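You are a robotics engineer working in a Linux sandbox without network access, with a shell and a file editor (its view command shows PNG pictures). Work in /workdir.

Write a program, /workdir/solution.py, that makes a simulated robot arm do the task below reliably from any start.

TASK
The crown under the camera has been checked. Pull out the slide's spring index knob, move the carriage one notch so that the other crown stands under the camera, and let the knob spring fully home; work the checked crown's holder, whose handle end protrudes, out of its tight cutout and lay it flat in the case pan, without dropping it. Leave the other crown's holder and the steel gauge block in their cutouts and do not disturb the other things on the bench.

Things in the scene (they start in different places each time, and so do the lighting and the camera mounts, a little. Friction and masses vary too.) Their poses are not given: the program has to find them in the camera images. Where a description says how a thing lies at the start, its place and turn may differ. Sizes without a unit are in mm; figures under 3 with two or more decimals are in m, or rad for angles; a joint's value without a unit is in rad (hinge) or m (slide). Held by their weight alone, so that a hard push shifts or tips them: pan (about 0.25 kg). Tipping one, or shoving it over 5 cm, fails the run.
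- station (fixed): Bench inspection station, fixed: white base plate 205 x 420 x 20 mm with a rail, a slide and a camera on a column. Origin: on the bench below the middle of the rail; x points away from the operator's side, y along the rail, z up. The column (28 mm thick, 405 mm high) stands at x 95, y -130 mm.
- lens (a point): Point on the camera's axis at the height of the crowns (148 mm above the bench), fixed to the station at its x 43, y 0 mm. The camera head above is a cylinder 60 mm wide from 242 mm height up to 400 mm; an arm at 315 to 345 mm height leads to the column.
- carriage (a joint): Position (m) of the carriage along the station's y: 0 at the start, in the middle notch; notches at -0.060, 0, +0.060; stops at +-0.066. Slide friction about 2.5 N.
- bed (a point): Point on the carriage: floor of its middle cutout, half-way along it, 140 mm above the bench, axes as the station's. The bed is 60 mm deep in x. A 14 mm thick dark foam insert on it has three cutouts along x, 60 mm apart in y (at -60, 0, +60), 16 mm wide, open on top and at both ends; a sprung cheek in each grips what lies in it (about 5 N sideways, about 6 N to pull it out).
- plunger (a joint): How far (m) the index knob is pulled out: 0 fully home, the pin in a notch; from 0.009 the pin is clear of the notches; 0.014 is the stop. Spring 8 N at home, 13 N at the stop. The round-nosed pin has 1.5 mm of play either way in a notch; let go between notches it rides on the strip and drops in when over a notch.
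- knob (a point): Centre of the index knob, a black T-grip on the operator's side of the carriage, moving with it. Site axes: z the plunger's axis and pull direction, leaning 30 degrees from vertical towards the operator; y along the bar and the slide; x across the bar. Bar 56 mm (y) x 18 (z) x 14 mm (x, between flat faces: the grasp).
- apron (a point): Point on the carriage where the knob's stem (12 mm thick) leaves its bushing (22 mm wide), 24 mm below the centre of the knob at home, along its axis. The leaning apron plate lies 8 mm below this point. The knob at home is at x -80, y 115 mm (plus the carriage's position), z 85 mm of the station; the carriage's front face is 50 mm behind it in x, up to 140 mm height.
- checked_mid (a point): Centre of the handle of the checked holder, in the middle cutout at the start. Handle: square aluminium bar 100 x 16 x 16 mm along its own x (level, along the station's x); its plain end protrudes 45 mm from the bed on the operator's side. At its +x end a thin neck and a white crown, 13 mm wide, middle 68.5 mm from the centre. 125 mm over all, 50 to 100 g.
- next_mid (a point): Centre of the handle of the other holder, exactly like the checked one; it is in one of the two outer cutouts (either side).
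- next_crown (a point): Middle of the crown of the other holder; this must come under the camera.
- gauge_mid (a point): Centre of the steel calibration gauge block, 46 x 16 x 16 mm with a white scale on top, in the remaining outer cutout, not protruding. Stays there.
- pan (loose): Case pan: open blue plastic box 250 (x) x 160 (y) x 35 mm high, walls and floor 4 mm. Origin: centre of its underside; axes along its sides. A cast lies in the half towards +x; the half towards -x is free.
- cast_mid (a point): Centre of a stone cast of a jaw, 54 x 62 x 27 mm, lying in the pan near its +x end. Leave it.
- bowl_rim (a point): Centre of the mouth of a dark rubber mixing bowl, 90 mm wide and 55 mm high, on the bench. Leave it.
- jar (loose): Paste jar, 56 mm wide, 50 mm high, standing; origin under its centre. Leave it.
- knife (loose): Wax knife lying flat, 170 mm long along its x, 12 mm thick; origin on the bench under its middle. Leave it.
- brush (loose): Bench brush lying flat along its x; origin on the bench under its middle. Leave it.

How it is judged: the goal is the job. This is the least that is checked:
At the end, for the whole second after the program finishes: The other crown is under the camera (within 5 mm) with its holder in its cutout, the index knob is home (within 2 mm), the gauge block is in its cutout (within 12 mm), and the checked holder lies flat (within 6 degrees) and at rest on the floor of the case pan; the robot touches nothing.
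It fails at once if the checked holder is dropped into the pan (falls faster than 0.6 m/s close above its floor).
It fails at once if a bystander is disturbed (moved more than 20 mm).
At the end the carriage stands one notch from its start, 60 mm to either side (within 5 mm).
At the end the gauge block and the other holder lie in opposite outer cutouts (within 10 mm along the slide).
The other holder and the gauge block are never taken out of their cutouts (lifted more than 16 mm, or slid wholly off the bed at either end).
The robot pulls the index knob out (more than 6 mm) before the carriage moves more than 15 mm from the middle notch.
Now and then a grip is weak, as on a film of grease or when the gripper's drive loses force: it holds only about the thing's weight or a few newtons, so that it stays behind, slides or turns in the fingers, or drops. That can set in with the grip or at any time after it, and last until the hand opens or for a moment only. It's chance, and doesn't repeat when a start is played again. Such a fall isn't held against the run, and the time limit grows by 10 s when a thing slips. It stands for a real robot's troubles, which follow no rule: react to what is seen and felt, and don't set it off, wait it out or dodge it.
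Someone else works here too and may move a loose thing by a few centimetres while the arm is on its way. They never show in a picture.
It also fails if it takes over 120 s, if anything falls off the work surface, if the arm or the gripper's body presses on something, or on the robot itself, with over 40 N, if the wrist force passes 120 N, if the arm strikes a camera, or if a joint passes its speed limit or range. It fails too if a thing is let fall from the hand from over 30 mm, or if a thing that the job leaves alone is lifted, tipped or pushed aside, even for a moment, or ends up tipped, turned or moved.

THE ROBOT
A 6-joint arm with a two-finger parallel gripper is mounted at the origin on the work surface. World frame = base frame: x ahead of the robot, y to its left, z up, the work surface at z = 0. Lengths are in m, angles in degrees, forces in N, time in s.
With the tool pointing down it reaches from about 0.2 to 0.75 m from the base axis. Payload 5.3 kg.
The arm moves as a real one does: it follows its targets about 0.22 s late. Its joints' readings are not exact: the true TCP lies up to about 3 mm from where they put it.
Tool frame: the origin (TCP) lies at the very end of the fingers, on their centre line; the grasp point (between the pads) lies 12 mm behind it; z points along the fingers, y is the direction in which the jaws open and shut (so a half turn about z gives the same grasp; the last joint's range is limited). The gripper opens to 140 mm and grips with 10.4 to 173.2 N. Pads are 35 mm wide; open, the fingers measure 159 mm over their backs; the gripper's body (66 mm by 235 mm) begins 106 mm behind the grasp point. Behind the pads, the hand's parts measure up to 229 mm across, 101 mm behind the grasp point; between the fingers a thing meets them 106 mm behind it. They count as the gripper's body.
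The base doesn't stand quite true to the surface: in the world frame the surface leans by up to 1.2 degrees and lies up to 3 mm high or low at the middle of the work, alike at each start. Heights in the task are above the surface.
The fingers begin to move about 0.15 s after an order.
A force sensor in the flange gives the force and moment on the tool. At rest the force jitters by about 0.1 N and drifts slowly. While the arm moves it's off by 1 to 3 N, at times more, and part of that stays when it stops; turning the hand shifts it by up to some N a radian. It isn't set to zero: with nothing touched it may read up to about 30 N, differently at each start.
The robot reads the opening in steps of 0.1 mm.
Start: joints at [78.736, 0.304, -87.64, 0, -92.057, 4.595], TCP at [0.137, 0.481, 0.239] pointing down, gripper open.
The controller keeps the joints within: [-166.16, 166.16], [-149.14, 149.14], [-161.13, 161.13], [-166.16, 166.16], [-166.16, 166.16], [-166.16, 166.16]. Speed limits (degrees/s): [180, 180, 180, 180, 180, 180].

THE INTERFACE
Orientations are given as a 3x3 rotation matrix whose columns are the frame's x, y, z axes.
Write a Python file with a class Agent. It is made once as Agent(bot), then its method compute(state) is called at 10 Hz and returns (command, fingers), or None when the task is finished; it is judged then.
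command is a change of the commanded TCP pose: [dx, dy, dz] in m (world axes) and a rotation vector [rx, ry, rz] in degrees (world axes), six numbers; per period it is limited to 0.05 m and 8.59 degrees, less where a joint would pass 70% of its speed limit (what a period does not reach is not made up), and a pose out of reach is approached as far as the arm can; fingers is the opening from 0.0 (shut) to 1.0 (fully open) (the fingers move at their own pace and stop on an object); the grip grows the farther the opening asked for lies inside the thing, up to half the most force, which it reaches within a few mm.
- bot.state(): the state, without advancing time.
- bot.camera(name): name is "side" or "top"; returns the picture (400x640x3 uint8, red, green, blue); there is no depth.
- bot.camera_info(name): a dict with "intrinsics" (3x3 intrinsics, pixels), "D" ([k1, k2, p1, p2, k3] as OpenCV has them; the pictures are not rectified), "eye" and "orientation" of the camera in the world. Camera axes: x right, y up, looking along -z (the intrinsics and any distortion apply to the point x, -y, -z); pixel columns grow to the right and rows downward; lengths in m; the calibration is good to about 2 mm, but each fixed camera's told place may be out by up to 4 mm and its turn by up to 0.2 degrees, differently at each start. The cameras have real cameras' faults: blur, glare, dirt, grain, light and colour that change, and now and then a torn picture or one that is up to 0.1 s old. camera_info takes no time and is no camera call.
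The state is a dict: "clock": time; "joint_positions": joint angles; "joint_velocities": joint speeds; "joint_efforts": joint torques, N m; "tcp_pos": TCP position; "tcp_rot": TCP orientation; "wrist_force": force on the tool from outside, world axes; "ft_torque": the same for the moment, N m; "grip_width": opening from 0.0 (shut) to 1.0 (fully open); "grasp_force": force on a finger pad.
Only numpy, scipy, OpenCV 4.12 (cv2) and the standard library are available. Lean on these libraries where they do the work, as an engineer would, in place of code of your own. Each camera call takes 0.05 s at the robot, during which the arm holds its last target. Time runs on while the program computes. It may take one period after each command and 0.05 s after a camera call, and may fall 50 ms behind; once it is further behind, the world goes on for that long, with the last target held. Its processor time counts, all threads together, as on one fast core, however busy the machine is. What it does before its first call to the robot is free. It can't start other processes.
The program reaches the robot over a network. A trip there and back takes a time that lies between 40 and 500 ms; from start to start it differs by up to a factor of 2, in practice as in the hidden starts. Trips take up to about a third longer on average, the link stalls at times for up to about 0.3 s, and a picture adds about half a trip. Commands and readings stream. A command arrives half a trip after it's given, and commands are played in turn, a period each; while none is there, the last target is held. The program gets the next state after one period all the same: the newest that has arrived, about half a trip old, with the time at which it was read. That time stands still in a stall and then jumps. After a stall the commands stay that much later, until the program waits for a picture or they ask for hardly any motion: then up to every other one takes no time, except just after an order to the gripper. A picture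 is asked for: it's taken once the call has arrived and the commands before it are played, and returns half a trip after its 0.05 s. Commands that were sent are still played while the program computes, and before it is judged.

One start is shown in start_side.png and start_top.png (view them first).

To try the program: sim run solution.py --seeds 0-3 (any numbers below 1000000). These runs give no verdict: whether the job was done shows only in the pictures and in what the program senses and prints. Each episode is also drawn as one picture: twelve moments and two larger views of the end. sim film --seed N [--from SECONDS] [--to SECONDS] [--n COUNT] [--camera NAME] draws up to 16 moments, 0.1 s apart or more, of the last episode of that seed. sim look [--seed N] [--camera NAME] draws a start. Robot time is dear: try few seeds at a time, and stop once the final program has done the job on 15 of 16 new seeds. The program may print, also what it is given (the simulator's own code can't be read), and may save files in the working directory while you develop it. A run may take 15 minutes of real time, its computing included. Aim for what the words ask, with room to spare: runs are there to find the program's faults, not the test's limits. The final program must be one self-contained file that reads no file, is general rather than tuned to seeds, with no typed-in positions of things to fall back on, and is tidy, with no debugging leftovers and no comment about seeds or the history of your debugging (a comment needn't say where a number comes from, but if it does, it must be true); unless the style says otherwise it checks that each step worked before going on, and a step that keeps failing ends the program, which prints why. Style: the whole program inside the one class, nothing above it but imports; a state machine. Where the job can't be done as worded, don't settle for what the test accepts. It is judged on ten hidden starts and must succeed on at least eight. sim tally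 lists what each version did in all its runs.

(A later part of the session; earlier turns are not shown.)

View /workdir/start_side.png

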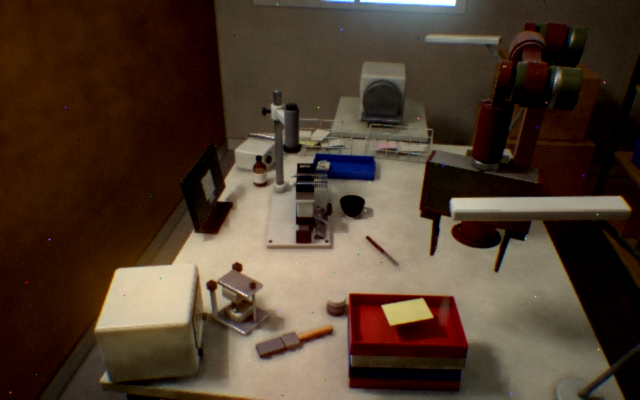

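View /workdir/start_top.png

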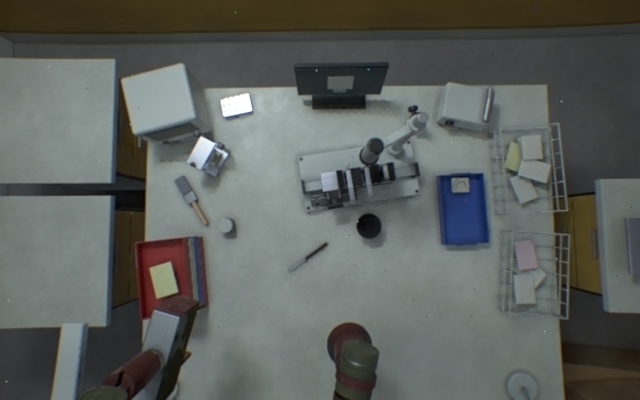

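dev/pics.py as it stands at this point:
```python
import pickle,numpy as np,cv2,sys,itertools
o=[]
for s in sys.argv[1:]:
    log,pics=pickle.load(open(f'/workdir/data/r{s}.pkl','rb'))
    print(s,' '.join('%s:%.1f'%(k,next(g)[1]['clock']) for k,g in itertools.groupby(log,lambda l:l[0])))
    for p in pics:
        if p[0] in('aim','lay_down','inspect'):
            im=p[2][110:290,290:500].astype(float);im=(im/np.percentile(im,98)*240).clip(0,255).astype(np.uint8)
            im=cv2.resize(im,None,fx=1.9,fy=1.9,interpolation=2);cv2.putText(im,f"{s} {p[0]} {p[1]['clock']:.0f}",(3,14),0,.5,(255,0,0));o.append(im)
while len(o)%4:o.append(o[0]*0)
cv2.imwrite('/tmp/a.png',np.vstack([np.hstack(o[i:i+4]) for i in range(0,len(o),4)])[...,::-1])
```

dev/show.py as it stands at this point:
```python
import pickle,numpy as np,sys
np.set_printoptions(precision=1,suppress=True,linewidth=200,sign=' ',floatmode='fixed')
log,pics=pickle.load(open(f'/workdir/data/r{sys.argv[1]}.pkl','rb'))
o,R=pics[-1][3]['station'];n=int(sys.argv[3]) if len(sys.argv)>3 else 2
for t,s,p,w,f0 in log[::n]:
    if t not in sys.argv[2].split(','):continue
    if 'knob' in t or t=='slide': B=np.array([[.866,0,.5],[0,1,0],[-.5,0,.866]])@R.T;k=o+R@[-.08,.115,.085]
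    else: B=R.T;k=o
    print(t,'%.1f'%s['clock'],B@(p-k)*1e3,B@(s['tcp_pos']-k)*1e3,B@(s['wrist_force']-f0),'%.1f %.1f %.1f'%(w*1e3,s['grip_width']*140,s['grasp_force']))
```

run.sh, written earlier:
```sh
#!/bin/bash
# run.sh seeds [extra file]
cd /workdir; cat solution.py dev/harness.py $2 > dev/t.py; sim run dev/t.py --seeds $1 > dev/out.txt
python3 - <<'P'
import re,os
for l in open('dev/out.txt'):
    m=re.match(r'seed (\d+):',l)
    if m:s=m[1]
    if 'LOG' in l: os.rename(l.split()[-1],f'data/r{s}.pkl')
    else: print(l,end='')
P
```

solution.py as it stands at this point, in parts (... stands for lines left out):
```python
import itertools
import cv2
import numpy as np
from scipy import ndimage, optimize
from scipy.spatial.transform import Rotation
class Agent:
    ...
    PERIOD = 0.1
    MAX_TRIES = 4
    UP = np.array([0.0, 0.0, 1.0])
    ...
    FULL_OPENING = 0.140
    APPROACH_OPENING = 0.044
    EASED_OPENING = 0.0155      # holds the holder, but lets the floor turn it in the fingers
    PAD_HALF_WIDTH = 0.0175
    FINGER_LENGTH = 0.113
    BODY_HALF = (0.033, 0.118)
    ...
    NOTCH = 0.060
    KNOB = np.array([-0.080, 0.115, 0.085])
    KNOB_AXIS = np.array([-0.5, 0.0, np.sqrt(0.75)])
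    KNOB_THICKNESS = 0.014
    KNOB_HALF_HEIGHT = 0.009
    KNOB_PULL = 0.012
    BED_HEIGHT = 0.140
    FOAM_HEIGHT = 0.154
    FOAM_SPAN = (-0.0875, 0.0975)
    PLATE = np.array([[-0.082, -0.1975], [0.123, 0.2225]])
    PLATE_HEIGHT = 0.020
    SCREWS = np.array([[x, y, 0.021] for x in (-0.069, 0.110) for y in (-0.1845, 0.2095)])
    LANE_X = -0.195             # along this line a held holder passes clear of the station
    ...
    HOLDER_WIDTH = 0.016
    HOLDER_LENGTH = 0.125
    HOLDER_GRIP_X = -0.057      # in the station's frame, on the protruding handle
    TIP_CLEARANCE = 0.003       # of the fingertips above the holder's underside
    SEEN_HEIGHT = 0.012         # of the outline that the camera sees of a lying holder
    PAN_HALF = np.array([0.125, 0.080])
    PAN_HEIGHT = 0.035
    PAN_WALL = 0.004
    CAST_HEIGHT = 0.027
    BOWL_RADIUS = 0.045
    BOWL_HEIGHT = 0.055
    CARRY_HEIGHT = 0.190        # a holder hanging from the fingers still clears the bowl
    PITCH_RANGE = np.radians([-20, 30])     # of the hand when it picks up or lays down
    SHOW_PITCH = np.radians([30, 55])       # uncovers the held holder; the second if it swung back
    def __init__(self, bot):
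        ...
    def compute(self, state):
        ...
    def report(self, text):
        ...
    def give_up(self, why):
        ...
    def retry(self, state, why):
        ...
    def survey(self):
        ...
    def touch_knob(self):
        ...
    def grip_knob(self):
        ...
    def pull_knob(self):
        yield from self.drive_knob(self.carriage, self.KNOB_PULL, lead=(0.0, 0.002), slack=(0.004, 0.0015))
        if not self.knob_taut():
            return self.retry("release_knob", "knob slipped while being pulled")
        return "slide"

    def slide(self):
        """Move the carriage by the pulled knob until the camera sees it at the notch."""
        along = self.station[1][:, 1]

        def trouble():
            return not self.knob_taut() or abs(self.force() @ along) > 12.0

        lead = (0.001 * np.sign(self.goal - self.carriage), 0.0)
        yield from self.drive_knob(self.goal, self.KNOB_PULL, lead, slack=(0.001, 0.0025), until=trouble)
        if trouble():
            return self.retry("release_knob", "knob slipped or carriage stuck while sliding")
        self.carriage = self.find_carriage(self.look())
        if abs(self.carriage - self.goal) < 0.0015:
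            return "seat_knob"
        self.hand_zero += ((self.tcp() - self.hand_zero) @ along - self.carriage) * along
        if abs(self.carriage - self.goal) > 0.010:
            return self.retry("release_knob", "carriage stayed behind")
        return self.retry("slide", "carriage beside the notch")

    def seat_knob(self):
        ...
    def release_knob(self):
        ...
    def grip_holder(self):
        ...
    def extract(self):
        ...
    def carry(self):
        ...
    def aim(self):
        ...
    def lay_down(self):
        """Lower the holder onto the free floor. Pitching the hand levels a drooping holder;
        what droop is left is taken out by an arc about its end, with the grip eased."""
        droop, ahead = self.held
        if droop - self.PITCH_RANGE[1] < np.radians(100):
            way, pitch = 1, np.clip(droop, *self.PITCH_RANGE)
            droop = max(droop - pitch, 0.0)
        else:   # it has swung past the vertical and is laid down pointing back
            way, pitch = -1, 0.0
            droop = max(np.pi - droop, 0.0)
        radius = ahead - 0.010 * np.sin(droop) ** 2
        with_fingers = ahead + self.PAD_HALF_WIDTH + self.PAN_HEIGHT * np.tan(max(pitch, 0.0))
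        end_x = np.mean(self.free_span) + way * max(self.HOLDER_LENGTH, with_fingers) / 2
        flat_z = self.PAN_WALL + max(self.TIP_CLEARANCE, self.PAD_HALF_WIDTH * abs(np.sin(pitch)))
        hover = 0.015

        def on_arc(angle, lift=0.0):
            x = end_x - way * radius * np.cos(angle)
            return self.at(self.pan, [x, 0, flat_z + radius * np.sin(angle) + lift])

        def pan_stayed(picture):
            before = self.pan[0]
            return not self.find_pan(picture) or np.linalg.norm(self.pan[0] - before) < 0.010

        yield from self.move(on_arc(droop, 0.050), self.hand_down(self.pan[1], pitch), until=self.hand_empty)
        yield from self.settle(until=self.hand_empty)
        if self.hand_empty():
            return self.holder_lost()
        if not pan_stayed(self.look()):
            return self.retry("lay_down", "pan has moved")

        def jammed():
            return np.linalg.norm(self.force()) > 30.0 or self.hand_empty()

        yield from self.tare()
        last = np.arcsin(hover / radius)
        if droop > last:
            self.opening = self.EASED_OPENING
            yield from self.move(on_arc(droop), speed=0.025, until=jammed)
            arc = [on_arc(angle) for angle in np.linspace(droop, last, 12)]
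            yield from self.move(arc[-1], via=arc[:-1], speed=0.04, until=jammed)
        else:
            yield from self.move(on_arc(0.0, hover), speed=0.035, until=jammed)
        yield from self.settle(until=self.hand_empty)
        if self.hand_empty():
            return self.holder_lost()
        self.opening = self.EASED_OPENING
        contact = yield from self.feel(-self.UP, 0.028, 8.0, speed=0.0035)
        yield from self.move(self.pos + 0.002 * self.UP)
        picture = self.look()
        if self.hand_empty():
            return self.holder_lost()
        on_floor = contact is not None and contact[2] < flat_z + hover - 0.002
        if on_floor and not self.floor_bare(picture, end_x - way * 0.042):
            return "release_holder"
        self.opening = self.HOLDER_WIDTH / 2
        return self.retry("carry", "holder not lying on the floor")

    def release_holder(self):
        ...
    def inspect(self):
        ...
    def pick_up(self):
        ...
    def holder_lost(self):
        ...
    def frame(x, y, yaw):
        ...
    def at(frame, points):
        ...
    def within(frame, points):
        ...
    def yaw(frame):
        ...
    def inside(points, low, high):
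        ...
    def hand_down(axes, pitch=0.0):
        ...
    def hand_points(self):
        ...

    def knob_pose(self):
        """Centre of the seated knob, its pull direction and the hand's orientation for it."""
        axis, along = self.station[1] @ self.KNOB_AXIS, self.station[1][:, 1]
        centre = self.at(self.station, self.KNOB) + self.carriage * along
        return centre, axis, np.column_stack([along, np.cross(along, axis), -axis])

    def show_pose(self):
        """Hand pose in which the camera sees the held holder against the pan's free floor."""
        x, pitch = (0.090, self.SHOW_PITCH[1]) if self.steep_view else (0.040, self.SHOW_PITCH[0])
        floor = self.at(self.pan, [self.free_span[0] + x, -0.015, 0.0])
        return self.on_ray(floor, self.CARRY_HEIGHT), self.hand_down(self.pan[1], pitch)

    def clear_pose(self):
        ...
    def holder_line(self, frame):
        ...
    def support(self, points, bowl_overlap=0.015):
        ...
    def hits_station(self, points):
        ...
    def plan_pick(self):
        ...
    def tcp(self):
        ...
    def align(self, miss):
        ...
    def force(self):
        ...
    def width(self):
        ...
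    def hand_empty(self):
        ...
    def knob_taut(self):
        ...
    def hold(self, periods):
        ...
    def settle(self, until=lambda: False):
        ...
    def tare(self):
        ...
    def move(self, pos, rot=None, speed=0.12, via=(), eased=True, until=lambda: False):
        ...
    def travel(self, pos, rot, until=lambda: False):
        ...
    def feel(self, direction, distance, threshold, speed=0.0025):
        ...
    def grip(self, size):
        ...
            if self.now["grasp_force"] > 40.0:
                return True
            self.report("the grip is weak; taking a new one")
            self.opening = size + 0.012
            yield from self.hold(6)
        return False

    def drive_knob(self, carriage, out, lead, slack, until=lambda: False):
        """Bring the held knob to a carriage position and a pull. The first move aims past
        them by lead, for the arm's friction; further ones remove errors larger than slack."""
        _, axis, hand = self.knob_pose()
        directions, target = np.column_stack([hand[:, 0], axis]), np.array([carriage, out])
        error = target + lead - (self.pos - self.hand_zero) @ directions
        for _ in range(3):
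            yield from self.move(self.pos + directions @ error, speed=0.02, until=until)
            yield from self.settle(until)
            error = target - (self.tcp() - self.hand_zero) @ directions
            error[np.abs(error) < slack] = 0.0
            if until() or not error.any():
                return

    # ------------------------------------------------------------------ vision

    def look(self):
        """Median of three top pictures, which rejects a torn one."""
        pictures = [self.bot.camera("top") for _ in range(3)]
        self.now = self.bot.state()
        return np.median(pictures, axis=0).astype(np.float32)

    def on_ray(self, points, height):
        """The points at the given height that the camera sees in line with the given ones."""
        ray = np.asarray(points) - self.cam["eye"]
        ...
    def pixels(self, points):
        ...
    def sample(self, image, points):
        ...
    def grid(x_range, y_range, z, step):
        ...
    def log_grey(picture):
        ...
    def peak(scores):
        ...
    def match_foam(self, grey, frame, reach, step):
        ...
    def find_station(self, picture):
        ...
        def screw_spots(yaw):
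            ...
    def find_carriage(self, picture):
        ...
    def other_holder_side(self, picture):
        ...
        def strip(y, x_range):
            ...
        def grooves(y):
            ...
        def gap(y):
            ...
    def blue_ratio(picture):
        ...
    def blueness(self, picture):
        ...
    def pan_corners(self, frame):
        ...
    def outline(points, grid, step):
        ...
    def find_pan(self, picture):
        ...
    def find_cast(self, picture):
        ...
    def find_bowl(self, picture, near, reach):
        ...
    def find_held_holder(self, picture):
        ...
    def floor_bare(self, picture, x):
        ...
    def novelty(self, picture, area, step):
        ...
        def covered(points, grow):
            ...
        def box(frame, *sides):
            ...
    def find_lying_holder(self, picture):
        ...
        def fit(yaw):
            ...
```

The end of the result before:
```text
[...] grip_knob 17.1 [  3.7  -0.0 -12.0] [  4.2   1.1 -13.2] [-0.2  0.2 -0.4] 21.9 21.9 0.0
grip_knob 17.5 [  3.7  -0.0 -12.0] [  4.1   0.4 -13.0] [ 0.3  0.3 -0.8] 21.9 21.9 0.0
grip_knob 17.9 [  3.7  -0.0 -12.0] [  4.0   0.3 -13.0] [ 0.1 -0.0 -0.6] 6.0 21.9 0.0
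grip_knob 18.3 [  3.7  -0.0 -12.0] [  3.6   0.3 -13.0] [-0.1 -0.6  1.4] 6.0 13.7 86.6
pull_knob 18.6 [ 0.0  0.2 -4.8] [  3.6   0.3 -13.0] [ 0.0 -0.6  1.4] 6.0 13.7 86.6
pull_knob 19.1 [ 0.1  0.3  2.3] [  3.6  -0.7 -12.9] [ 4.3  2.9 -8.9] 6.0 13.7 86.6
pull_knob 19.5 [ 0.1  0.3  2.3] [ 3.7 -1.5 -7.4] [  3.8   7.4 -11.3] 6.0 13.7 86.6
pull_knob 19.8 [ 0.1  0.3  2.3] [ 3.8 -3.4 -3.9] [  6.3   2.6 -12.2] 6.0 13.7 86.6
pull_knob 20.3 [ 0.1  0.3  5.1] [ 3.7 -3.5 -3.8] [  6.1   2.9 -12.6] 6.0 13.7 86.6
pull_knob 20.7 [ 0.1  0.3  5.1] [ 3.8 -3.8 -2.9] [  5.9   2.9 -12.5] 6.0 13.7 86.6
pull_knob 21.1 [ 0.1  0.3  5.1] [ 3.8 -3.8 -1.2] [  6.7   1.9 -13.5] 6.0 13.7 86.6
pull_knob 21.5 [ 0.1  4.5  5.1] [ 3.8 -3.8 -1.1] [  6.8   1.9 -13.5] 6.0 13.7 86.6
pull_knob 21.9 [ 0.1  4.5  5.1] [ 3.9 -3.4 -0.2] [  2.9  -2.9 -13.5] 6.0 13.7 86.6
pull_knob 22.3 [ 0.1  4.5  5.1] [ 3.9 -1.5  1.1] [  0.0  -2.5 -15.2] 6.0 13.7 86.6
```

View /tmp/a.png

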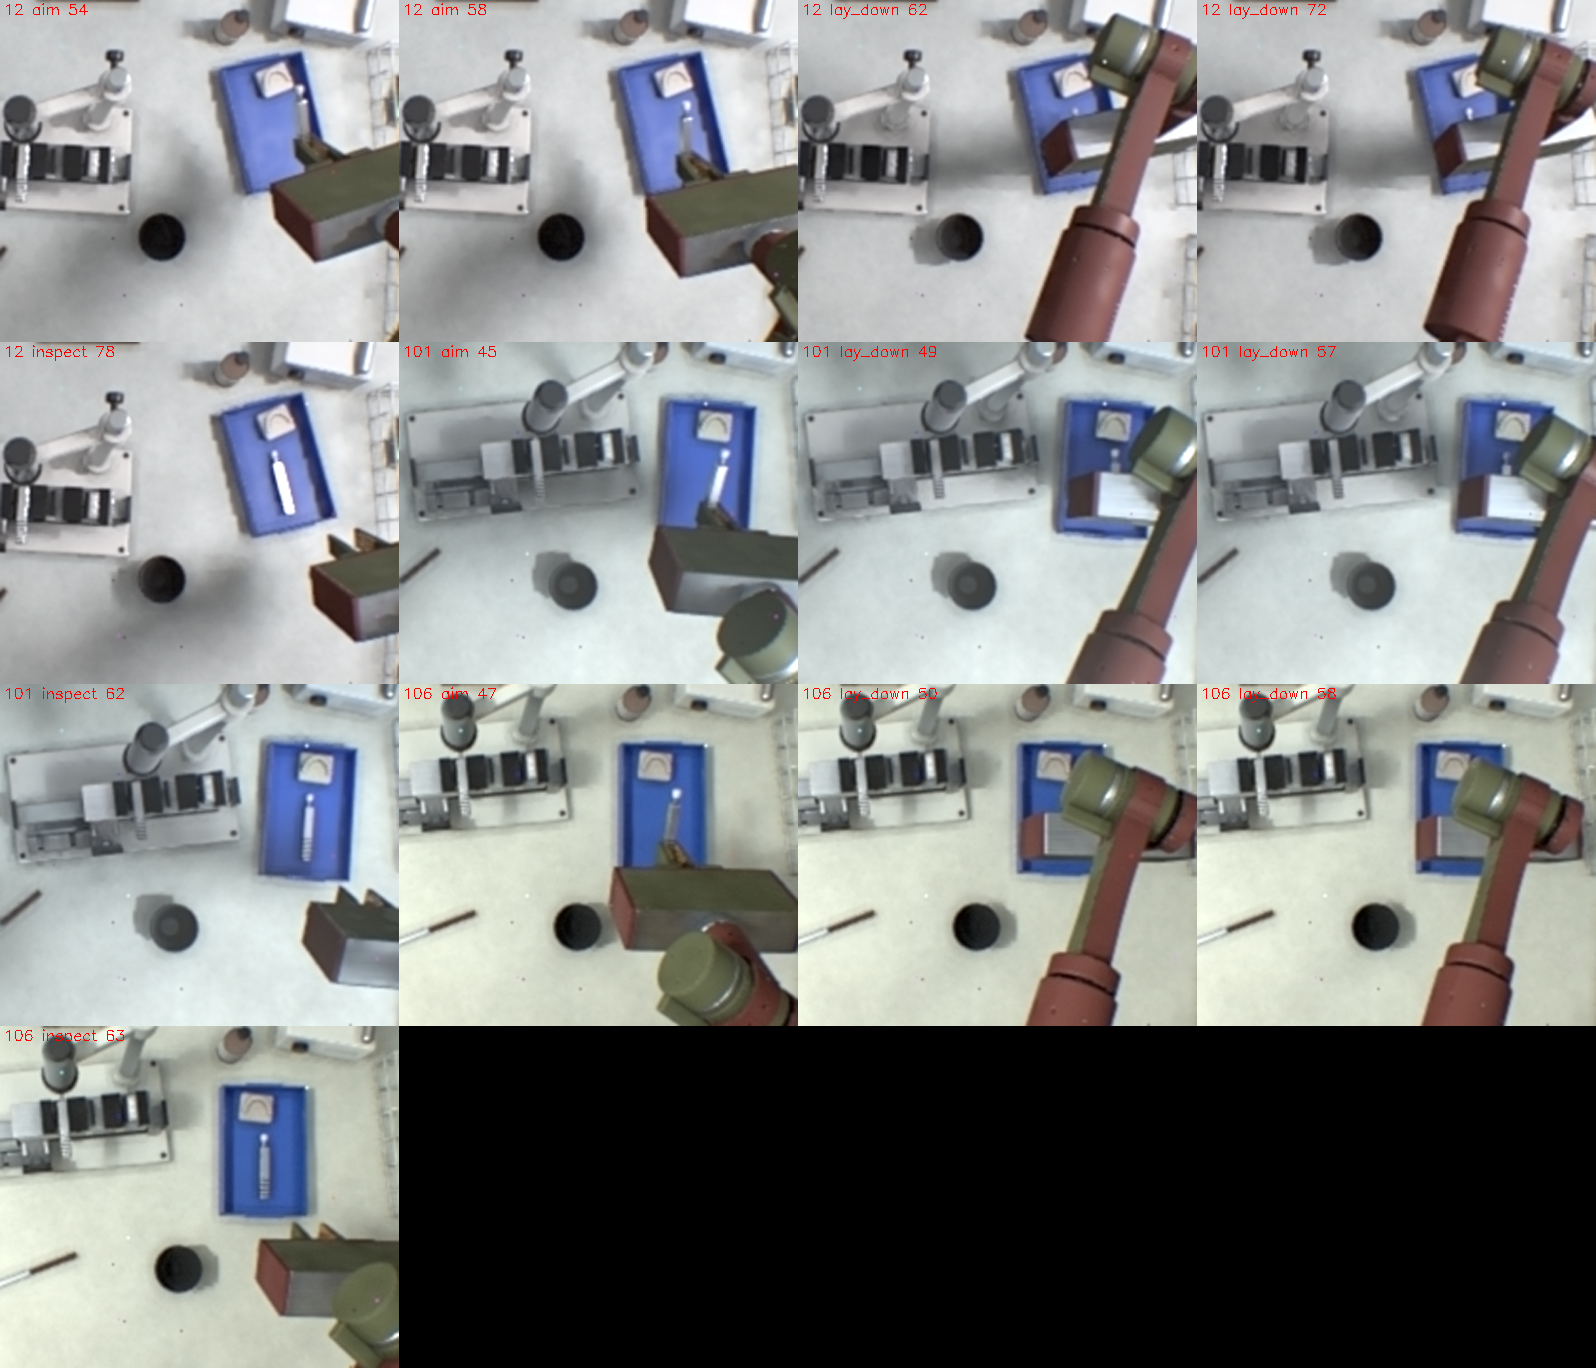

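```bash
cd /workdir; python3 - <<'E'
s=open('solution.py').read()
def R(a,b):
    global s
    assert s.count(a)==1,(s.count(a),a)
    s=s.replace(a,b)
R("slack=(0.004, 0.0015)","slack=(0.008, 0.0015)")
R('''        lead = (0.001 * np.sign(self.goal - self.carriage), 0.0)
        yield from self.drive_knob(self.goal, self.KNOB_PULL, lead, slack=(0.001, 0.0025), until=trouble)
''','''        lead = (0.0, 0.0) if abs(self.goal - self.carriage) > 0.010 else None
        yield from self.drive_knob(self.goal, self.KNOB_PULL, lead, slack=(0.0013, 0.0025), until=trouble)
''')
R('''        if abs(self.carriage - self.goal) < 0.0015:
''','''        if abs(self.carriage - self.goal) < 0.002:
''')
a=s.index('    def drive_knob');b=s.index('    # ------------------------------------------------------------------ vision')
s=s[:a]+'''    def drive_knob(self, carriage, out, lead, slack, until=lambda: False):
        """Bring the held knob to a carriage position and a pull. A first move, unless lead is
        None, aims past them by lead. The joints stick, so errors larger than slack are then
        added to the command until the arm has followed."""
        _, axis, hand = self.knob_pose()
        directions, target = np.column_stack([hand[:, 0], axis]), np.array([carriage, out])

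        def error():
            miss = target - (self.tcp() - self.hand_zero) @ directions
            return np.where(np.abs(miss) < slack, 0.0, miss)

        shift = error() if lead is None else target + lead - (self.pos - self.hand_zero) @ directions
        for _ in range(4):
            yield from self.move(self.pos + directions @ shift, speed=0.02, until=until)
            yield from self.settle(until)
            shift = error()
            if until() or not shift.any():
                return

'''+s[b:]
R('''            way, pitch = 1, np.clip(droop, *self.PITCH_RANGE)
''','''            # A little droop is left, so that the far end touches first and the holder settles flat.
            way, pitch = 1, np.clip(droop - np.clip(droop, 0.0, np.radians(6)), *self.PITCH_RANGE)
''')
open('solution.py','w').write(s)
E
dev/run.sh 100,103 || true; sed -n '/states: the holder/,/geometry/p' solution.py
```

```text
seed 100: ran (69.28 s, 0.62 s of it while the program computed)
  peaks (forces smoothed over 0.04 s; joint_speed as a share of its limit): {'wrist_N': 20.48, 'joint_speed': 0.3}
  printed:
      1.4 s: station at [0.575 0.143], pan at [ 0.539 -0.394], carriage to go to -0.060
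     31.6 s: knob home, carriage at -0.0592
     50.0 s: holder droops 0 deg, 118 mm ahead of the grip
     67.6 s: holder lies on the floor of the pan
seed 103: ran (69.75 s, 0.68 s of it while the program computed)
  peaks (forces smoothed over 0.04 s; joint_speed as a share of its limit): {'wrist_N': 24.68, 'joint_speed': 0.37}
  printed:
      1.8 s: station at [0.667 0.023], pan at [ 0.515 -0.282], carriage to go to -0.060
     34.1 s: knob home, carriage at -0.0597
     49.8 s: holder droops 0 deg, 110 mm ahead of the grip
     68.0 s: holder lies on the floor of the pan
seed 100 drawn, picture: /workdir/pics/film_47_100.png
seed 103 drawn, picture: /workdir/pics/film_47_103.png
2 run
    # ------------------------------------------------------------------ states: the holder

    def grip_holder(self):
        """Take the protruding handle from above."""
        handle = self.at(self.station, [self.HOLDER_GRIP_X, self.carriage, self.BED_HEIGHT + self.TIP_CLEARANCE])
        ahead, across, _ = self.station[1].T
        self.opening = self.APPROACH_OPENING
        yield from self.travel(handle - 0.055 * ahead + 0.050 * self.UP, self.hand_down(self.station[1]))
        yield from self.move(handle - 0.004 * ahead + 0.028 * self.UP, speed=0.08)
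        yield from self.move(handle, speed=0.03)
        yield from self.settle()
        if not (yield from self.grip(self.HOLDER_WIDTH)):
            self.let_go_at = handle - 0.060 * ahead
            self.opening = self.APPROACH_OPENING
            yield from self.hold(4)
            yield from self.move(handle + 0.050 * self.UP, speed=0.08)
            return self.retry("inspect", "no holder in the cutout")
        self.align((self.tcp() - handle) @ across * across)
        return "extract"

    def extract(self):
        """Draw the holder out along its length, lifting it once the cheek has let go."""
        start, back = self.pos.copy(), -self.station[1][:, 0]
        start += 0.003 * self.UP
        yield from self.move(start + 0.062 * back, via=[start + 0.003 * back], speed=0.03, until=self.hand_empty)
        lane = self.at(self.station, [self.LANE_X, self.carriage, self.CARRY_HEIGHT])
        yield from self.move(lane, speed=0.08, until=self.hand_empty)
        if not self.hand_empty():
            return "carry"
        self.let_go_at = self.tcp()
        if (self.tcp() - start) @ back < 0.095:
            return self.retry("grip_holder", "holder stayed behind")
        return self.retry("inspect", "holder fell")

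    def carry(self):
        yield from self.travel(*self.show_pose(), until=self.hand_empty)
        yield from self.settle(until=self.hand_empty)
        return self.holder_lost() if self.hand_empty() else "aim"

    def aim(self):
        """See where the pan is now and how the holder sits in the fingers."""
        yield from self.hold(1)
        before = self.pan[0]
        picture = self.look()
        if self.hand_empty():
            return self.holder_lost()
        if not self.find_pan(picture):
            return self.retry("aim", "pan not seen under the hand")
        if np.linalg.norm(self.pan[0] - before) > 0.012:
            return self.retry("carry", "pan has moved")
        self.held = self.find_held_holder(picture)
        if self.held is None:
            self.steep_view = not self.steep_view
            return self.retry("carry", "holder not seen in the hand")
        self.steep_view = False
        self.report(f"holder droops {np.degrees(self.held[0]):.0f} deg, {self.held[1] * 1e3:.0f} mm ahead of the grip")
        return "lay_down"

    def lay_down(self):
        """Lower the holder onto the free floor. Pitching the hand levels a drooping holder;
        what droop is left is taken out by an arc about its end, with the grip eased."""
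        droop, ahead = self.held
        if droop - self.PITCH_RANGE[1] < np.radians(100):
            # A little droop is left, so that the far end touches first and the holder settles flat.
            way, pitch = 1, np.clip(droop - np.clip(droop, 0.0, np.radians(6)), *self.PITCH_RANGE)
            droop = max(droop - pitch, 0.0)
        else:   # it has swung past the vertical and is laid down pointing back
            way, pitch = -1, 0.0
            droop = max(np.pi - droop, 0.0)
        radius = ahead - 0.010 * np.sin(droop) ** 2
        with_fingers = ahead + self.PAD_HALF_WIDTH + self.PAN_HEIGHT * np.tan(max(pitch, 0.0))
        end_x = np.mean(self.free_span) + way * max(self.HOLDER_LENGTH, with_fingers) / 2
        flat_z = self.PAN_WALL + max(self.TIP_CLEARANCE, self.PAD_HALF_WIDTH * abs(np.sin(pitch)))
        hover = 0.015

        def on_arc(angle, lift=0.0):
            x = end_x - way * radius * np.cos(angle)
            return self.at(self.pan, [x, 0, flat_z + radius * np.sin(angle) + lift])

        def pan_stayed(picture):
            before = self.pan[0]
            return not self.find_pan(picture) or np.linalg.norm(self.pan[0] - before) < 0.010

        yield from self.move(on_arc(droop, 0.050), self.hand_down(self.pan[1], pitch), until=self.hand_empty)
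        yield from self.settle(until=self.hand_empty)
        if self.hand_empty():
            return self.holder_lost()
        if not pan_stayed(self.look()):
            return self.retry("lay_down", "pan has moved")

        def jammed():
            return np.linalg.norm(self.force()) > 30.0 or self.hand_empty()

        yield from self.tare()
        last = np.arcsin(hover / radius)
        if droop > last:
            self.opening = self.EASED_OPENING
            yield from self.move(on_arc(droop), speed=0.025, until=jammed)
            arc = [on_arc(angle) for angle in np.linspace(droop, last, 12)]
            yield from self.move(arc[-1], via=arc[:-1], speed=0.04, until=jammed)
        else:
            yield from self.move(on_arc(0.0, hover), speed=0.035, until=jammed)
        yield from self.settle(until=self.hand_empty)
        if self.hand_empty():
            return self.holder_lost()
        self.opening = self.EASED_OPENING
        contact = yield from self.feel(-self.UP, 0.028, 8.0, speed=0.0035)
        yield from self.move(self.pos + 0.002 * self.UP)
        picture = self.look()
        if self.hand_empty():
            return self.holder_lost()
        on_floor = contact is not None and contact[2] < flat_z + hover - 0.002
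        if on_floor and not self.floor_bare(picture, end_x - way * 0.042):
            return "release_holder"
        self.opening = self.HOLDER_WIDTH / 2
        return self.retry("carry", "holder not lying on the floor")

    def release_holder(self):
        self.let_go_at = self.tcp()
        self.opening = 0.036
        yield from self.hold(6)
        yield from self.move(self.pos + 0.030 * self.UP, speed=0.05)
        return "inspect"

    def inspect(self):
        """Stand clear and find the holder: finished if it lies on the pan's floor."""
        yield from self.travel(*self.clear_pose())
        yield from self.settle()
        picture = self.look()
        self.find_pan(picture)
        self.bowl = self.find_bowl(picture, self.bowl, 0.06)
        self.lying = self.find_lying_holder(picture)
        if self.lying is None:
            self.other_side = not self.other_side
            return self.retry("grip_holder" if self.held is None else "inspect", "holder not found")
        if np.all(self.support(self.holder_line(self.lying)) == self.PAN_WALL):
            self.report("holder lies on the floor of the pan")
            return "done"
        return self.retry("pick_up", "holder is not on the floor of the pan")

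    def pick_up(self):
        """Take a fallen holder from where it lies."""
        plan = self.plan_pick()
        if plan is None:
            return self.give_up("the fallen holder lies where the hand has no room")
        grasp, hand, firm = plan
        self.opening = 0.038
        yield from self.travel(grasp + 0.050 * self.UP, hand)
        yield from self.move(grasp + 0.024 * self.UP, speed=0.06)
        yield from self.settle()
        yield from self.tare()
        yield from self.move(grasp + (0.010 if firm else 0.005) * self.UP, speed=0.008, eased=False,
                             until=lambda: self.force()[2] > 3.0)
        if firm:
            contact = yield from self.feel(-self.UP, 0.022, 3.0)
            height = grasp[2] if contact is None else contact[2]
            yield from self.move(np.r_[self.pos[:2], height + self.TIP_CLEARANCE], speed=0.03)
        yield from self.settle()
        if (yield from self.grip(self.HOLDER_WIDTH)):
            yield from self.move(self.pos + 0.030 * self.UP, speed=0.05)
            return "carry"
        self.let_go_at = grasp
        self.opening = 0.038
        yield from self.hold(4)
        return self.retry("inspect", "missed the fallen holder")

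    def holder_lost(self):
        self.let_go_at = self.tcp()
        return self.retry("inspect", "holder fell")

    # ------------------------------------------------------------------ geometry
```

```bash
cd /workdir; python3 - <<'E'
s=open('solution.py').read()
def R(a,b):
    global s
    assert s.count(a)==1,(s.count(a),a)
    s=s.replace(a,b)
R('''        handle = self.at(self.station, [self.HOLDER_GRIP_X, self.carriage, self.BED_HEIGHT + self.TIP_CLEARANCE])
''','''        handle = self.handle_point()
''')
R('''    def show_pose(self):''','''    def handle_point(self):
        """Where the fingertips go to take the holder in its cutout."""
        return self.at(self.station, [self.HOLDER_GRIP_X, self.carriage, self.BED_HEIGHT + self.TIP_CLEARANCE])

    def show_pose(self):''')
R('''        start, back = self.pos.copy(), -self.station[1][:, 0]
        start += 0.003 * self.UP
''','''        start, back = self.pos + 0.003 * self.UP, -self.station[1][:, 0]
''')
R('''        if not self.hand_empty():
            return "carry"
        self.let_go_at = self.tcp()
        if (self.tcp() - start) @ back < 0.095:
            return self.retry("grip_holder", "holder stayed behind")
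        return self.retry("inspect", "holder fell")
''','''        return self.holder_lost() if self.hand_empty() else "carry"
''')
R('''    def holder_lost(self):
        self.let_go_at = self.tcp()
''','''    def holder_lost(self):
        """The state to go on with once the fingers have shut on nothing."""
        self.let_go_at = self.tcp()
        if np.linalg.norm(self.let_go_at - self.handle_point()) < 0.100:
            return self.retry("grip_holder", "holder stayed behind")
''')
R("np.linalg.norm(self.force()) > 30.0","np.linalg.norm(self.force()) > 50.0")
open('solution.py','w').write(s)
E
echo "    def plan(s): return [('pull_knob',2,22,.01395),('carry',10,7,.01591)]" > dev/p1.py; dev/run.sh 9 "dev/inj.py dev/p1.py"; python3 dev/pics.py 9;python3 dev/show.py 9 lay_down 4
```

View /tmp/a.png

```text
seed 9: ran (70.18 s, 0.63 s of it while the program computed)
  peaks (forces smoothed over 0.04 s; joint_speed as a share of its limit): {'wrist_N': 28.68, 'joint_speed': 0.35}
  printed:
      1.6 s: station at [0.57  0.009], pan at [ 0.509 -0.341], carriage to go to -0.060
    INJECT pull_knob 2 22 0.01395
     31.6 s: knob home, carriage at -0.0609
    INJECT carry 10 7 0.01591
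     49.2 s: holder droops 36 deg, 110 mm ahead of the grip
     68.4 s: holder lies on the floor of the pan
seed 9 drawn, picture: /workdir/pics/film_48_9.png
1 run
9 survey:0.0 touch_knob:0.0 grip_knob:9.5 pull_knob:15.6 slide:18.4 seat_knob:24.2 release_knob:28.6 grip_holder:31.6 extract:41.4 carry:44.7 aim:47.4 lay_down:47.5 release_holder:61.1 inspect:64.1
lay_down 49.4 [-193.8 -277.4  179.9] [-195.6 -274.7  192.9] [-0.3 -0.0 -1.0] 8.0 15.3 86.6
lay_down 49.8 [-193.5 -303.3  124.2] [-195.6 -274.7  192.8] [-0.4  0.9 -0.5] 8.0 15.3 86.6
lay_down 50.2 [-193.3 -325.3   76.9] [-194.2 -288.3  171.6] [-0.1 -0.4 -0.1] 8.0 15.3 86.6
lay_down 50.6 [-193.3 -326.5   74.2] [-195.0 -314.6  107.3] [-0.1 -0.6 -1.3] 8.0 15.3 86.6
lay_down 51.0 [-193.3 -326.5   74.2] [-195.1 -327.5   79.3] [-0.3 -0.6 -1.0] 8.0 15.3 86.6
lay_down 51.4 [-193.3 -326.5   74.2] [-195.0 -328.5   77.4] [-0.7 -0.6 -0.9] 8.0 15.3 86.6
lay_down 53.5 [-193.4 -326.5   73.6] [-195.1 -328.5   77.2] [-0.2  0.2 -0.1] 8.0 15.3 86.6
lay_down 54.0 [-193.7 -326.5   60.7] [-195.1 -328.5   77.2] [ 0.2  0.0 -0.1] 8.0 15.3 86.6
lay_down 54.4 [-194.3 -326.4   41.3] [-195.0 -328.1   72.9] [ 0.5  0.5  0.2] 8.0 15.3 86.6
lay_down 54.8 [-194.7 -326.3   28.4] [-195.7 -328.4   58.9] [ 0.2 -0.1  0.2] 8.0 15.3 86.6
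lay_down 55.2 [-194.7 -326.3   27.7] [-196.1 -328.2   40.9] [ 0.8 -0.7  0.1] 8.0 15.3 86.6
lay_down 55.5 [-194.7 -326.3   27.7] [-196.4 -328.2   31.6] [ 0.6  0.0 -0.0] 8.0 15.3 86.6
lay_down 56.0 [-194.7 -326.3   27.4] [-196.4 -328.3   30.8] [ 0.5  0.0  0.1] 15.5 15.3 86.6
lay_down 56.4 [-194.7 -326.3   26.0] [-196.5 -328.2   30.7] [ 0.6  0.0 -0.2] 15.5 15.3 86.6
lay_down 56.8 [-194.7 -326.3   24.6] [-196.6 -328.4   29.9] [ 0.3 -0.0  0.2] 15.5 15.8 15.3
lay_down 57.2 [-194.7 -326.3   23.2] [-196.5 -328.2   28.6] [ 0.5 -0.2  0.2] 15.5 15.8 15.3
lay_down 57.6 [-194.7 -326.3   21.8] [-196.3 -328.1   27.3] [ 0.2  0.1 -0.1] 15.5 15.8 15.3
lay_down 58.0 [-194.7 -326.3   20.4] [-196.5 -328.3   25.9] [ 0.5  0.4  0.5] 15.5 15.8 15.3
lay_down 58.4 [-194.7 -326.3   19.0] [-196.7 -328.4   24.8] [ 0.6  0.6  0.1] 15.5 15.8 15.3
lay_down 58.8 [-194.7 -326.3   17.6] [-196.6 -328.3   23.3] [ 0.1  0.2  0.4] 15.5 15.8 15.3
lay_down 59.2 [-194.7 -326.3   16.2] [-196.5 -328.3   22.0] [ 0.5  0.0 -0.3] 15.5 15.8 15.3
lay_down 59.6 [-194.7 -326.3   14.8] [-196.3 -328.2   20.6] [ 0.6  0.5 -0.2] 15.5 15.8 15.3
lay_down 60.0 [-194.7 -326.3   13.4] [-196.2 -328.4   19.4] [ 0.1  0.4  1.8] 15.5 15.8 15.4
lay_down 60.4 [-194.7 -326.3   12.0] [-196.3 -328.3   17.9] [-0.4 -0.4  2.9] 15.5 15.8 15.4
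lay_down 60.8 [-194.7 -326.3   10.6] [-196.3 -328.2   16.3] [-0.6  0.1  3.7] 15.5 15.8 15.7
```

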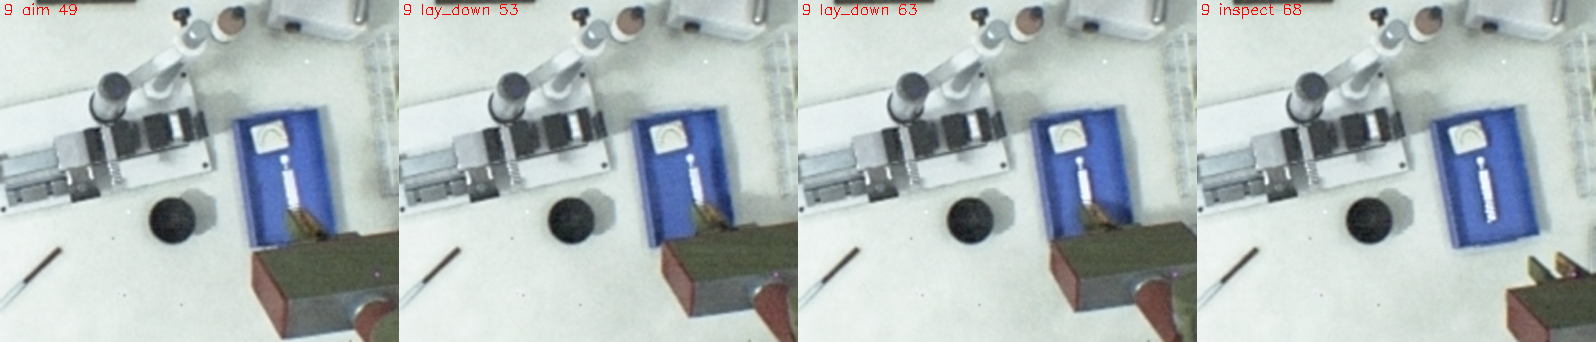

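```bash
cd /workdir; python3 dev/show.py 9 pull_knob 4; echo "    def plan(s): return [('pull_knob',2,28,.0143),('carry',16,7,.015915)]" > dev/p1.py; dev/run.sh 9 "dev/inj.py dev/p1.py"; python3 dev/pics.py 9;python3 dev/show.py 9 lay_down 4
```

View /tmp/a.png

```text
pull_knob 15.8 [ 0.4  0.0 -6.5] [-0.5  0.1 -8.9] [-5.8  2.3 10.0] 14.0 13.7 86.6
pull_knob 16.2 [ 0.4  0.1  2.0] [-0.4  0.1 -8.9] [-5.7  2.4  9.7] 14.0 13.7 86.6
pull_knob 16.6 [ 0.4  0.1  2.0] [-0.5 -1.0 -4.5] [  4.8   2.7 -11.0] 14.0 14.1 7.0
pull_knob 16.9 [ 0.4  0.1  2.0] [-0.5 -2.3  1.0] [  9.5   2.9 -12.3] 14.0 14.1 8.1
pull_knob 17.4 [ 0.4  0.1  3.7] [-0.5 -2.4  1.4] [ 10.2   2.6 -12.8] 14.0 14.1 8.2
pull_knob 17.8 [ 0.4  0.1  3.7] [-0.5 -2.4  1.4] [ 10.3   2.6 -12.6] 14.0 14.1 8.2
pull_knob 18.1 [ 0.4  0.1  3.7] [-0.4 -2.4  2.8] [ 12.0   0.5 -13.0] 6.0 14.1 8.4
seed 9: ran (88.3 s, 0.84 s of it while the program computed)
  peaks (forces smoothed over 0.04 s; joint_speed as a share of its limit): {'wrist_N': 28.6, 'joint_speed': 0.42}
  printed:
      1.6 s: station at [0.57  0.009], pan at [ 0.509 -0.341], carriage to go to -0.060
    INJECT pull_knob 2 28 0.0143
     18.4 s: knob slipped or carriage stuck while sliding; going to release_knob
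     41.5 s: knob home, carriage at -0.0594
    INJECT carry 16 7 0.015915
     59.1 s: holder not seen in the hand; going to carry
     63.1 s: holder droops 142 deg, 125 mm ahead of the grip
     86.5 s: holder lies on the floor of the pan
seed 9 drawn, picture: /workdir/pics/film_49_9.png
1 run
9 survey:0.0 touch_knob:0.0 grip_knob:9.5 pull_knob:15.6 slide:17.3 release_knob:18.4 grip_knob:18.9 pull_knob:26.5 slide:29.2 seat_knob:34.0 release_knob:38.3 grip_holder:41.5 extract:51.1 carry:54.5 aim:57.0 carry:57.1 aim:61.3 lay_down:61.5 release_holder:78.5 inspect:81.5
lay_down 63.4 [-147.9 -283.6  182.1] [-151.9 -278.3  192.9] [-0.8 -0.2 -1.8] 8.0 14.7 86.6
lay_down 63.8 [-141.1 -306.8  157.5] [-151.5 -276.3  191.5] [-1.2 -1.0 -0.7] 8.0 14.7 86.6
lay_down 64.2 [-135.1 -327.5  135.3] [-150.0 -282.7  176.6] [-2.4  0.3 -1.0] 8.0 14.7 86.6
lay_down 64.6 [-134.0 -331.0  131.6] [-143.6 -308.5  153.4] [-1.0 -0.6 -1.3] 8.0 14.7 86.6
lay_down 65.0 [-134.0 -331.0  131.6] [-137.7 -327.5  136.9] [ 0.3 -0.1 -0.6] 8.0 14.7 86.6
lay_down 65.4 [-134.0 -331.0  131.6] [-136.0 -333.0  134.4] [-0.2  0.0 -1.2] 8.0 14.7 86.6
lay_down 67.7 [-134.0 -331.0  131.6] [-135.8 -333.1  134.5] [-0.7  0.1 -1.1] 8.0 14.7 86.6
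lay_down 68.1 [-134.1 -331.0  126.9] [-135.8 -333.1  134.6] [ 0.2 -0.1 -0.2] 15.5 14.7 86.6
lay_down 68.4 [-134.2 -331.1  115.4] [-135.8 -333.1  134.6] [ 0.2 -0.3 -0.4] 15.5 15.7 12.0
lay_down 68.8 [-134.4 -331.1  101.3] [-135.4 -333.5  131.6] [ 0.2 -0.5  0.0] 15.5 15.7 11.9
lay_down 69.3 [-134.5 -331.2   88.8] [-135.9 -333.0  114.3] [-0.3 -0.6  0.1] 15.5 15.7 11.9
lay_down 69.6 [-134.6 -331.2   82.0] [-135.9 -333.0  101.4] [ 0.4 -0.0  0.3] 15.5 15.7 11.9
lay_down 70.0 [-131.4 -331.5   77.3] [-136.0 -332.9   89.6] [ 0.2 -0.7 -0.2] 15.5 15.7 11.9
lay_down 70.5 [-121.8 -332.2   61.3] [-135.8 -333.1   84.7] [-0.0 -0.4  0.2] 15.5 15.7 11.9
lay_down 70.8 [-113.6 -332.9   40.3] [-133.3 -334.2   76.5] [-0.6  0.2  0.3] 15.5 15.7 11.9
lay_down 71.2 [-110.3 -333.1   24.5] [-122.8 -333.5   57.9] [-0.2 -0.4  1.7] 15.5 15.8 12.1
lay_down 71.6 [-109.9 -333.2   22.0] [-113.5 -336.1   41.5] [-0.4 -0.4  1.1] 15.5 15.8 12.1
lay_down 72.0 [-109.9 -333.2   22.0] [-111.3 -335.8   27.3] [ 0.3 -0.6  0.3] 15.5 15.8 12.1
lay_down 72.4 [-109.9 -333.2   21.6] [-111.6 -335.4   25.2] [-0.1 -0.4  1.4] 15.5 15.8 12.1
lay_down 72.8 [-109.9 -333.2   20.2] [-111.7 -335.3   25.0] [ 0.3 -0.5  1.0] 15.5 15.8 12.1
lay_down 73.3 [-109.9 -333.2   18.8] [-111.7 -335.3   24.2] [-0.6 -0.1  1.1] 15.5 15.8 12.1
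lay_down 73.6 [-109.9 -333.2   17.4] [-111.6 -335.3   23.0] [-0.0 -0.0  1.4] 15.5 15.8 12.1
lay_down 74.0 [-109.9 -333.2   16.0] [-111.7 -335.3   21.5] [ 0.0 -0.3  1.2] 15.5 15.8 12.1
lay_down 74.4 [-109.9 -333.2   14.6] [-111.7 -335.3   20.1] [ 0.5 -0.5  1.4] 15.5 15.8 12.1
lay_down 74.9 [-109.9 -333.2   13.2] [-111.7 -335.3   18.7] [ 0.5 -0.2  1.2] 15.5 15.8 12.1
lay_down 75.2 [-109.9 -333.2   11.8] [-111.7 -335.3   17.3] [ 0.2 -0.3  1.5] 15.5 15.8 12.1
lay_down 75.6 [-109.9 -333.2   10.4] [-111.7 -335.3   15.9] [ 0.2  0.2  1.7] 15.5 15.8 12.1
lay_down 76.1 [-109.9 -333.2    9.0] [-111.7 -335.3   14.5] [-0.0 -0.3  1.5] 15.5 15.8 12.1
lay_down 76.5 [-109.9 -333.2    7.6] [-111.7 -335.3   13.2] [ 0.3 -0.2  1.6] 15.5 15.8 12.1
lay_down 76.8 [-109.9 -333.2    6.2] [-111.7 -335.3   11.9] [ 0.4 -0.1  1.8] 15.5 15.8 12.1
lay_down 77.2 [-109.9 -333.2    4.8] [-111.7 -335.3   10.4] [ 0.5  0.2  1.9] 15.5 15.8 12.1
lay_down 77.6 [-109.9 -333.2    3.4] [-111.7 -335.3    9.0] [ 0.3 -0.2  2.0] 15.5 15.8 12.1
lay_down 78.0 [-109.9 -333.2    2.0] [-111.7 -335.3    7.6] [ 0.1 -0.4  1.9] 15.5 15.8 12.1
lay_down 78.5 [-109.9 -333.2    3.0] [-111.7 -335.3    6.9] [-1.6  2.2  9.8] 15.5 15.7 16.8
```

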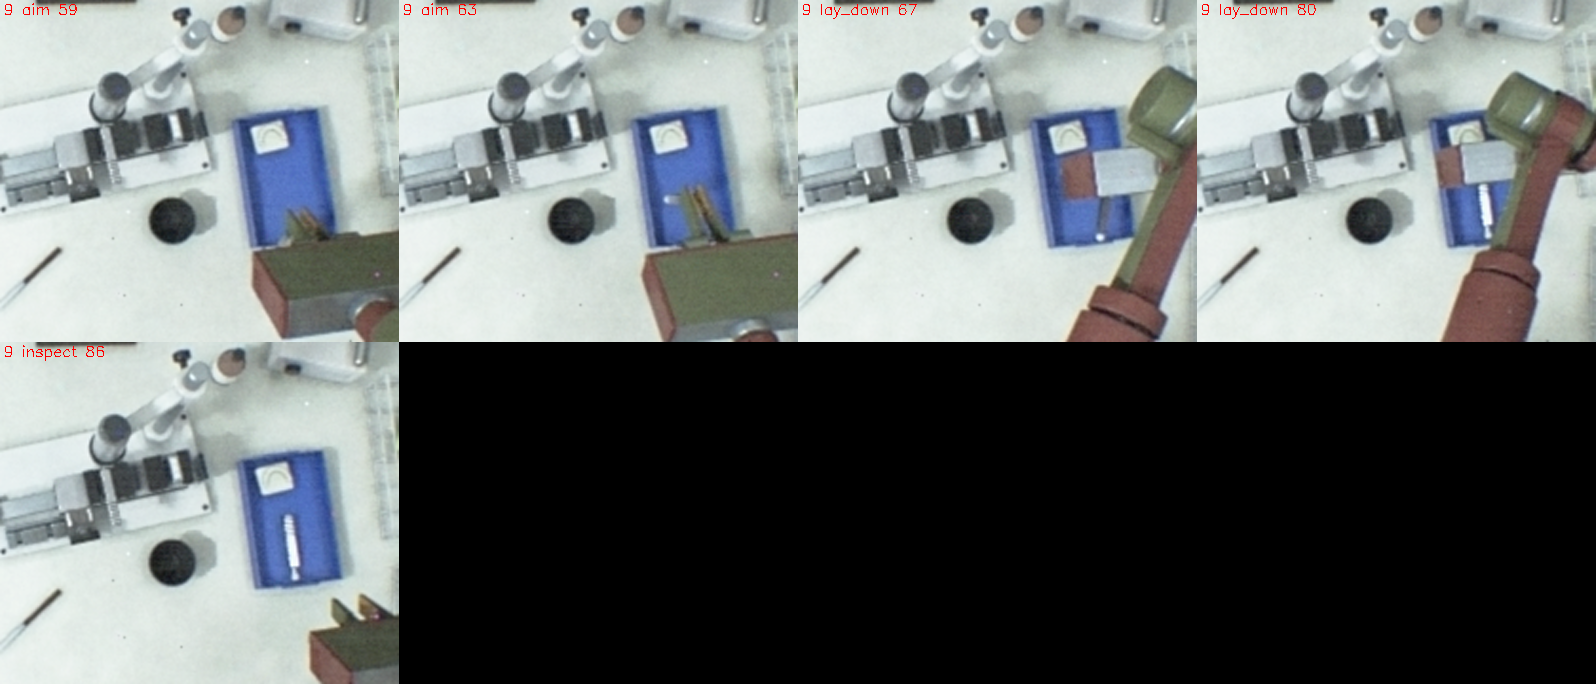

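```bash
cd /workdir; awk 'length>120' solution.py; grep -n -i "seed\|debug\|pickle\|open(" solution.py; sim run solution.py --seeds 200-207 | tee data/final1.txt
```

```text
seed 200: ran (66.41 s, 0.68 s of it while the program computed)
  peaks (forces smoothed over 0.04 s; joint_speed as a share of its limit): {'wrist_N': 23.73, 'joint_speed': 0.33}
  printed:
      1.4 s: station at [0.635 0.002], pan at [ 0.463 -0.406], carriage to go to -0.060
     32.0 s: knob home, carriage at -0.0587
     48.2 s: holder droops 0 deg, 125 mm ahead of the grip
     64.7 s: holder lies on the floor of the pan
seed 201: ran (68.89 s, 0.6 s of it while the program computed)
  peaks (forces smoothed over 0.04 s; joint_speed as a share of its limit): {'wrist_N': 25.66, 'joint_speed': 0.32}
  printed:
      1.5 s: station at [0.671 0.017], pan at [ 0.506 -0.365], carriage to go to -0.060
     32.5 s: knob home, carriage at -0.0586
     49.8 s: holder droops 0 deg, 110 mm ahead of the grip
     67.2 s: holder lies on the floor of the pan
seed 202: ran (69.2 s, 0.68 s of it while the program computed)
  peaks (forces smoothed over 0.04 s; joint_speed as a share of its limit): {'wrist_N': 34.68, 'joint_speed': 0.27}
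  printed:
      1.9 s: station at [0.539 0.095], pan at [ 0.545 -0.356], carriage to go to -0.060
     31.3 s: knob home, carriage at -0.0605
     48.3 s: holder droops 0 deg, 112 mm ahead of the grip
     67.4 s: holder lies on the floor of the pan
seed 203: ran (69.73 s, 0.59 s of it while the program computed)
  peaks (forces smoothed over 0.04 s; joint_speed as a share of its limit): {'wrist_N': 24.23, 'joint_speed': 0.25}
  printed:
      1.5 s: station at [0.54  0.134], pan at [ 0.598 -0.25 ], carriage to go to -0.060
     32.0 s: knob home, carriage at -0.0594
     49.1 s: holder droops 0 deg, 106 mm ahead of the grip
     68.0 s: holder lies on the floor of the pan
seed 204: ran (66.21 s, 0.61 s of it while the program computed)
  peaks (forces smoothed over 0.04 s; joint_speed as a share of its limit): {'wrist_N': 25.59, 'joint_speed': 0.29}
  printed:
      1.7 s: station at [0.567 0.078], pan at [ 0.468 -0.322], carriage to go to -0.060
     30.1 s: knob home, carriage at -0.0588
     46.6 s: holder droops 0 deg, 114 mm ahead of the grip
     64.5 s: holder lies on the floor of the pan
seed 205: ran (69.17 s, 0.69 s of it while the program computed)
  peaks (forces smoothed over 0.04 s; joint_speed as a share of its limit): {'wrist_N': 26.47, 'joint_speed': 0.27}
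  printed:
      1.8 s: station at [0.569 0.035], pan at [ 0.593 -0.286], carriage to go to -0.060
     31.5 s: knob home, carriage at -0.0594
     48.1 s: holder droops 0 deg, 112 mm ahead of the grip
     67.4 s: holder lies on the floor of the pan
seed 206: ran (69.44 s, 0.65 s of it while the program computed)
  peaks (forces smoothed over 0.04 s; joint_speed as a share of its limit): {'wrist_N': 28.15, 'joint_speed': 0.35}
  printed:
      1.4 s: station at [0.544 0.096], pan at [ 0.597 -0.262], carriage to go to +0.060
     31.6 s: knob home, carriage at +0.0597
     49.4 s: holder droops 0 deg, 112 mm ahead of the grip
     67.8 s: holder lies on the floor of the pan
seed 207: ran (62.73 s, 0.63 s of it while the program computed)
  peaks (forces smoothed over 0.04 s; joint_speed as a share of its limit): {'wrist_N': 19.83, 'joint_speed': 0.29}
  printed:
      1.1 s: station at [0.577 0.074], pan at [ 0.591 -0.328], carriage to go to -0.060
     29.0 s: knob home, carriage at -0.0587
     44.8 s: holder droops 0 deg, 112 mm ahead of the grip
     61.1 s: holder lies on the floor of the pan
seed 200 drawn, picture: /workdir/pics/film_57_200.png
seed 201 drawn, picture: /workdir/pics/film_57_201.png
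seed 202 drawn, picture: /workdir/pics/film_57_202.png
seed 203 drawn, picture: /workdir/pics/film_57_203.png
seed 204 drawn, picture: /workdir/pics/film_57_204.png
seed 205 drawn, picture: /workdir/pics/film_57_205.png
seed 206 drawn, picture: /workdir/pics/film_57_206.png
seed 207 drawn, picture: /workdir/pics/film_57_207.png
8 run
```

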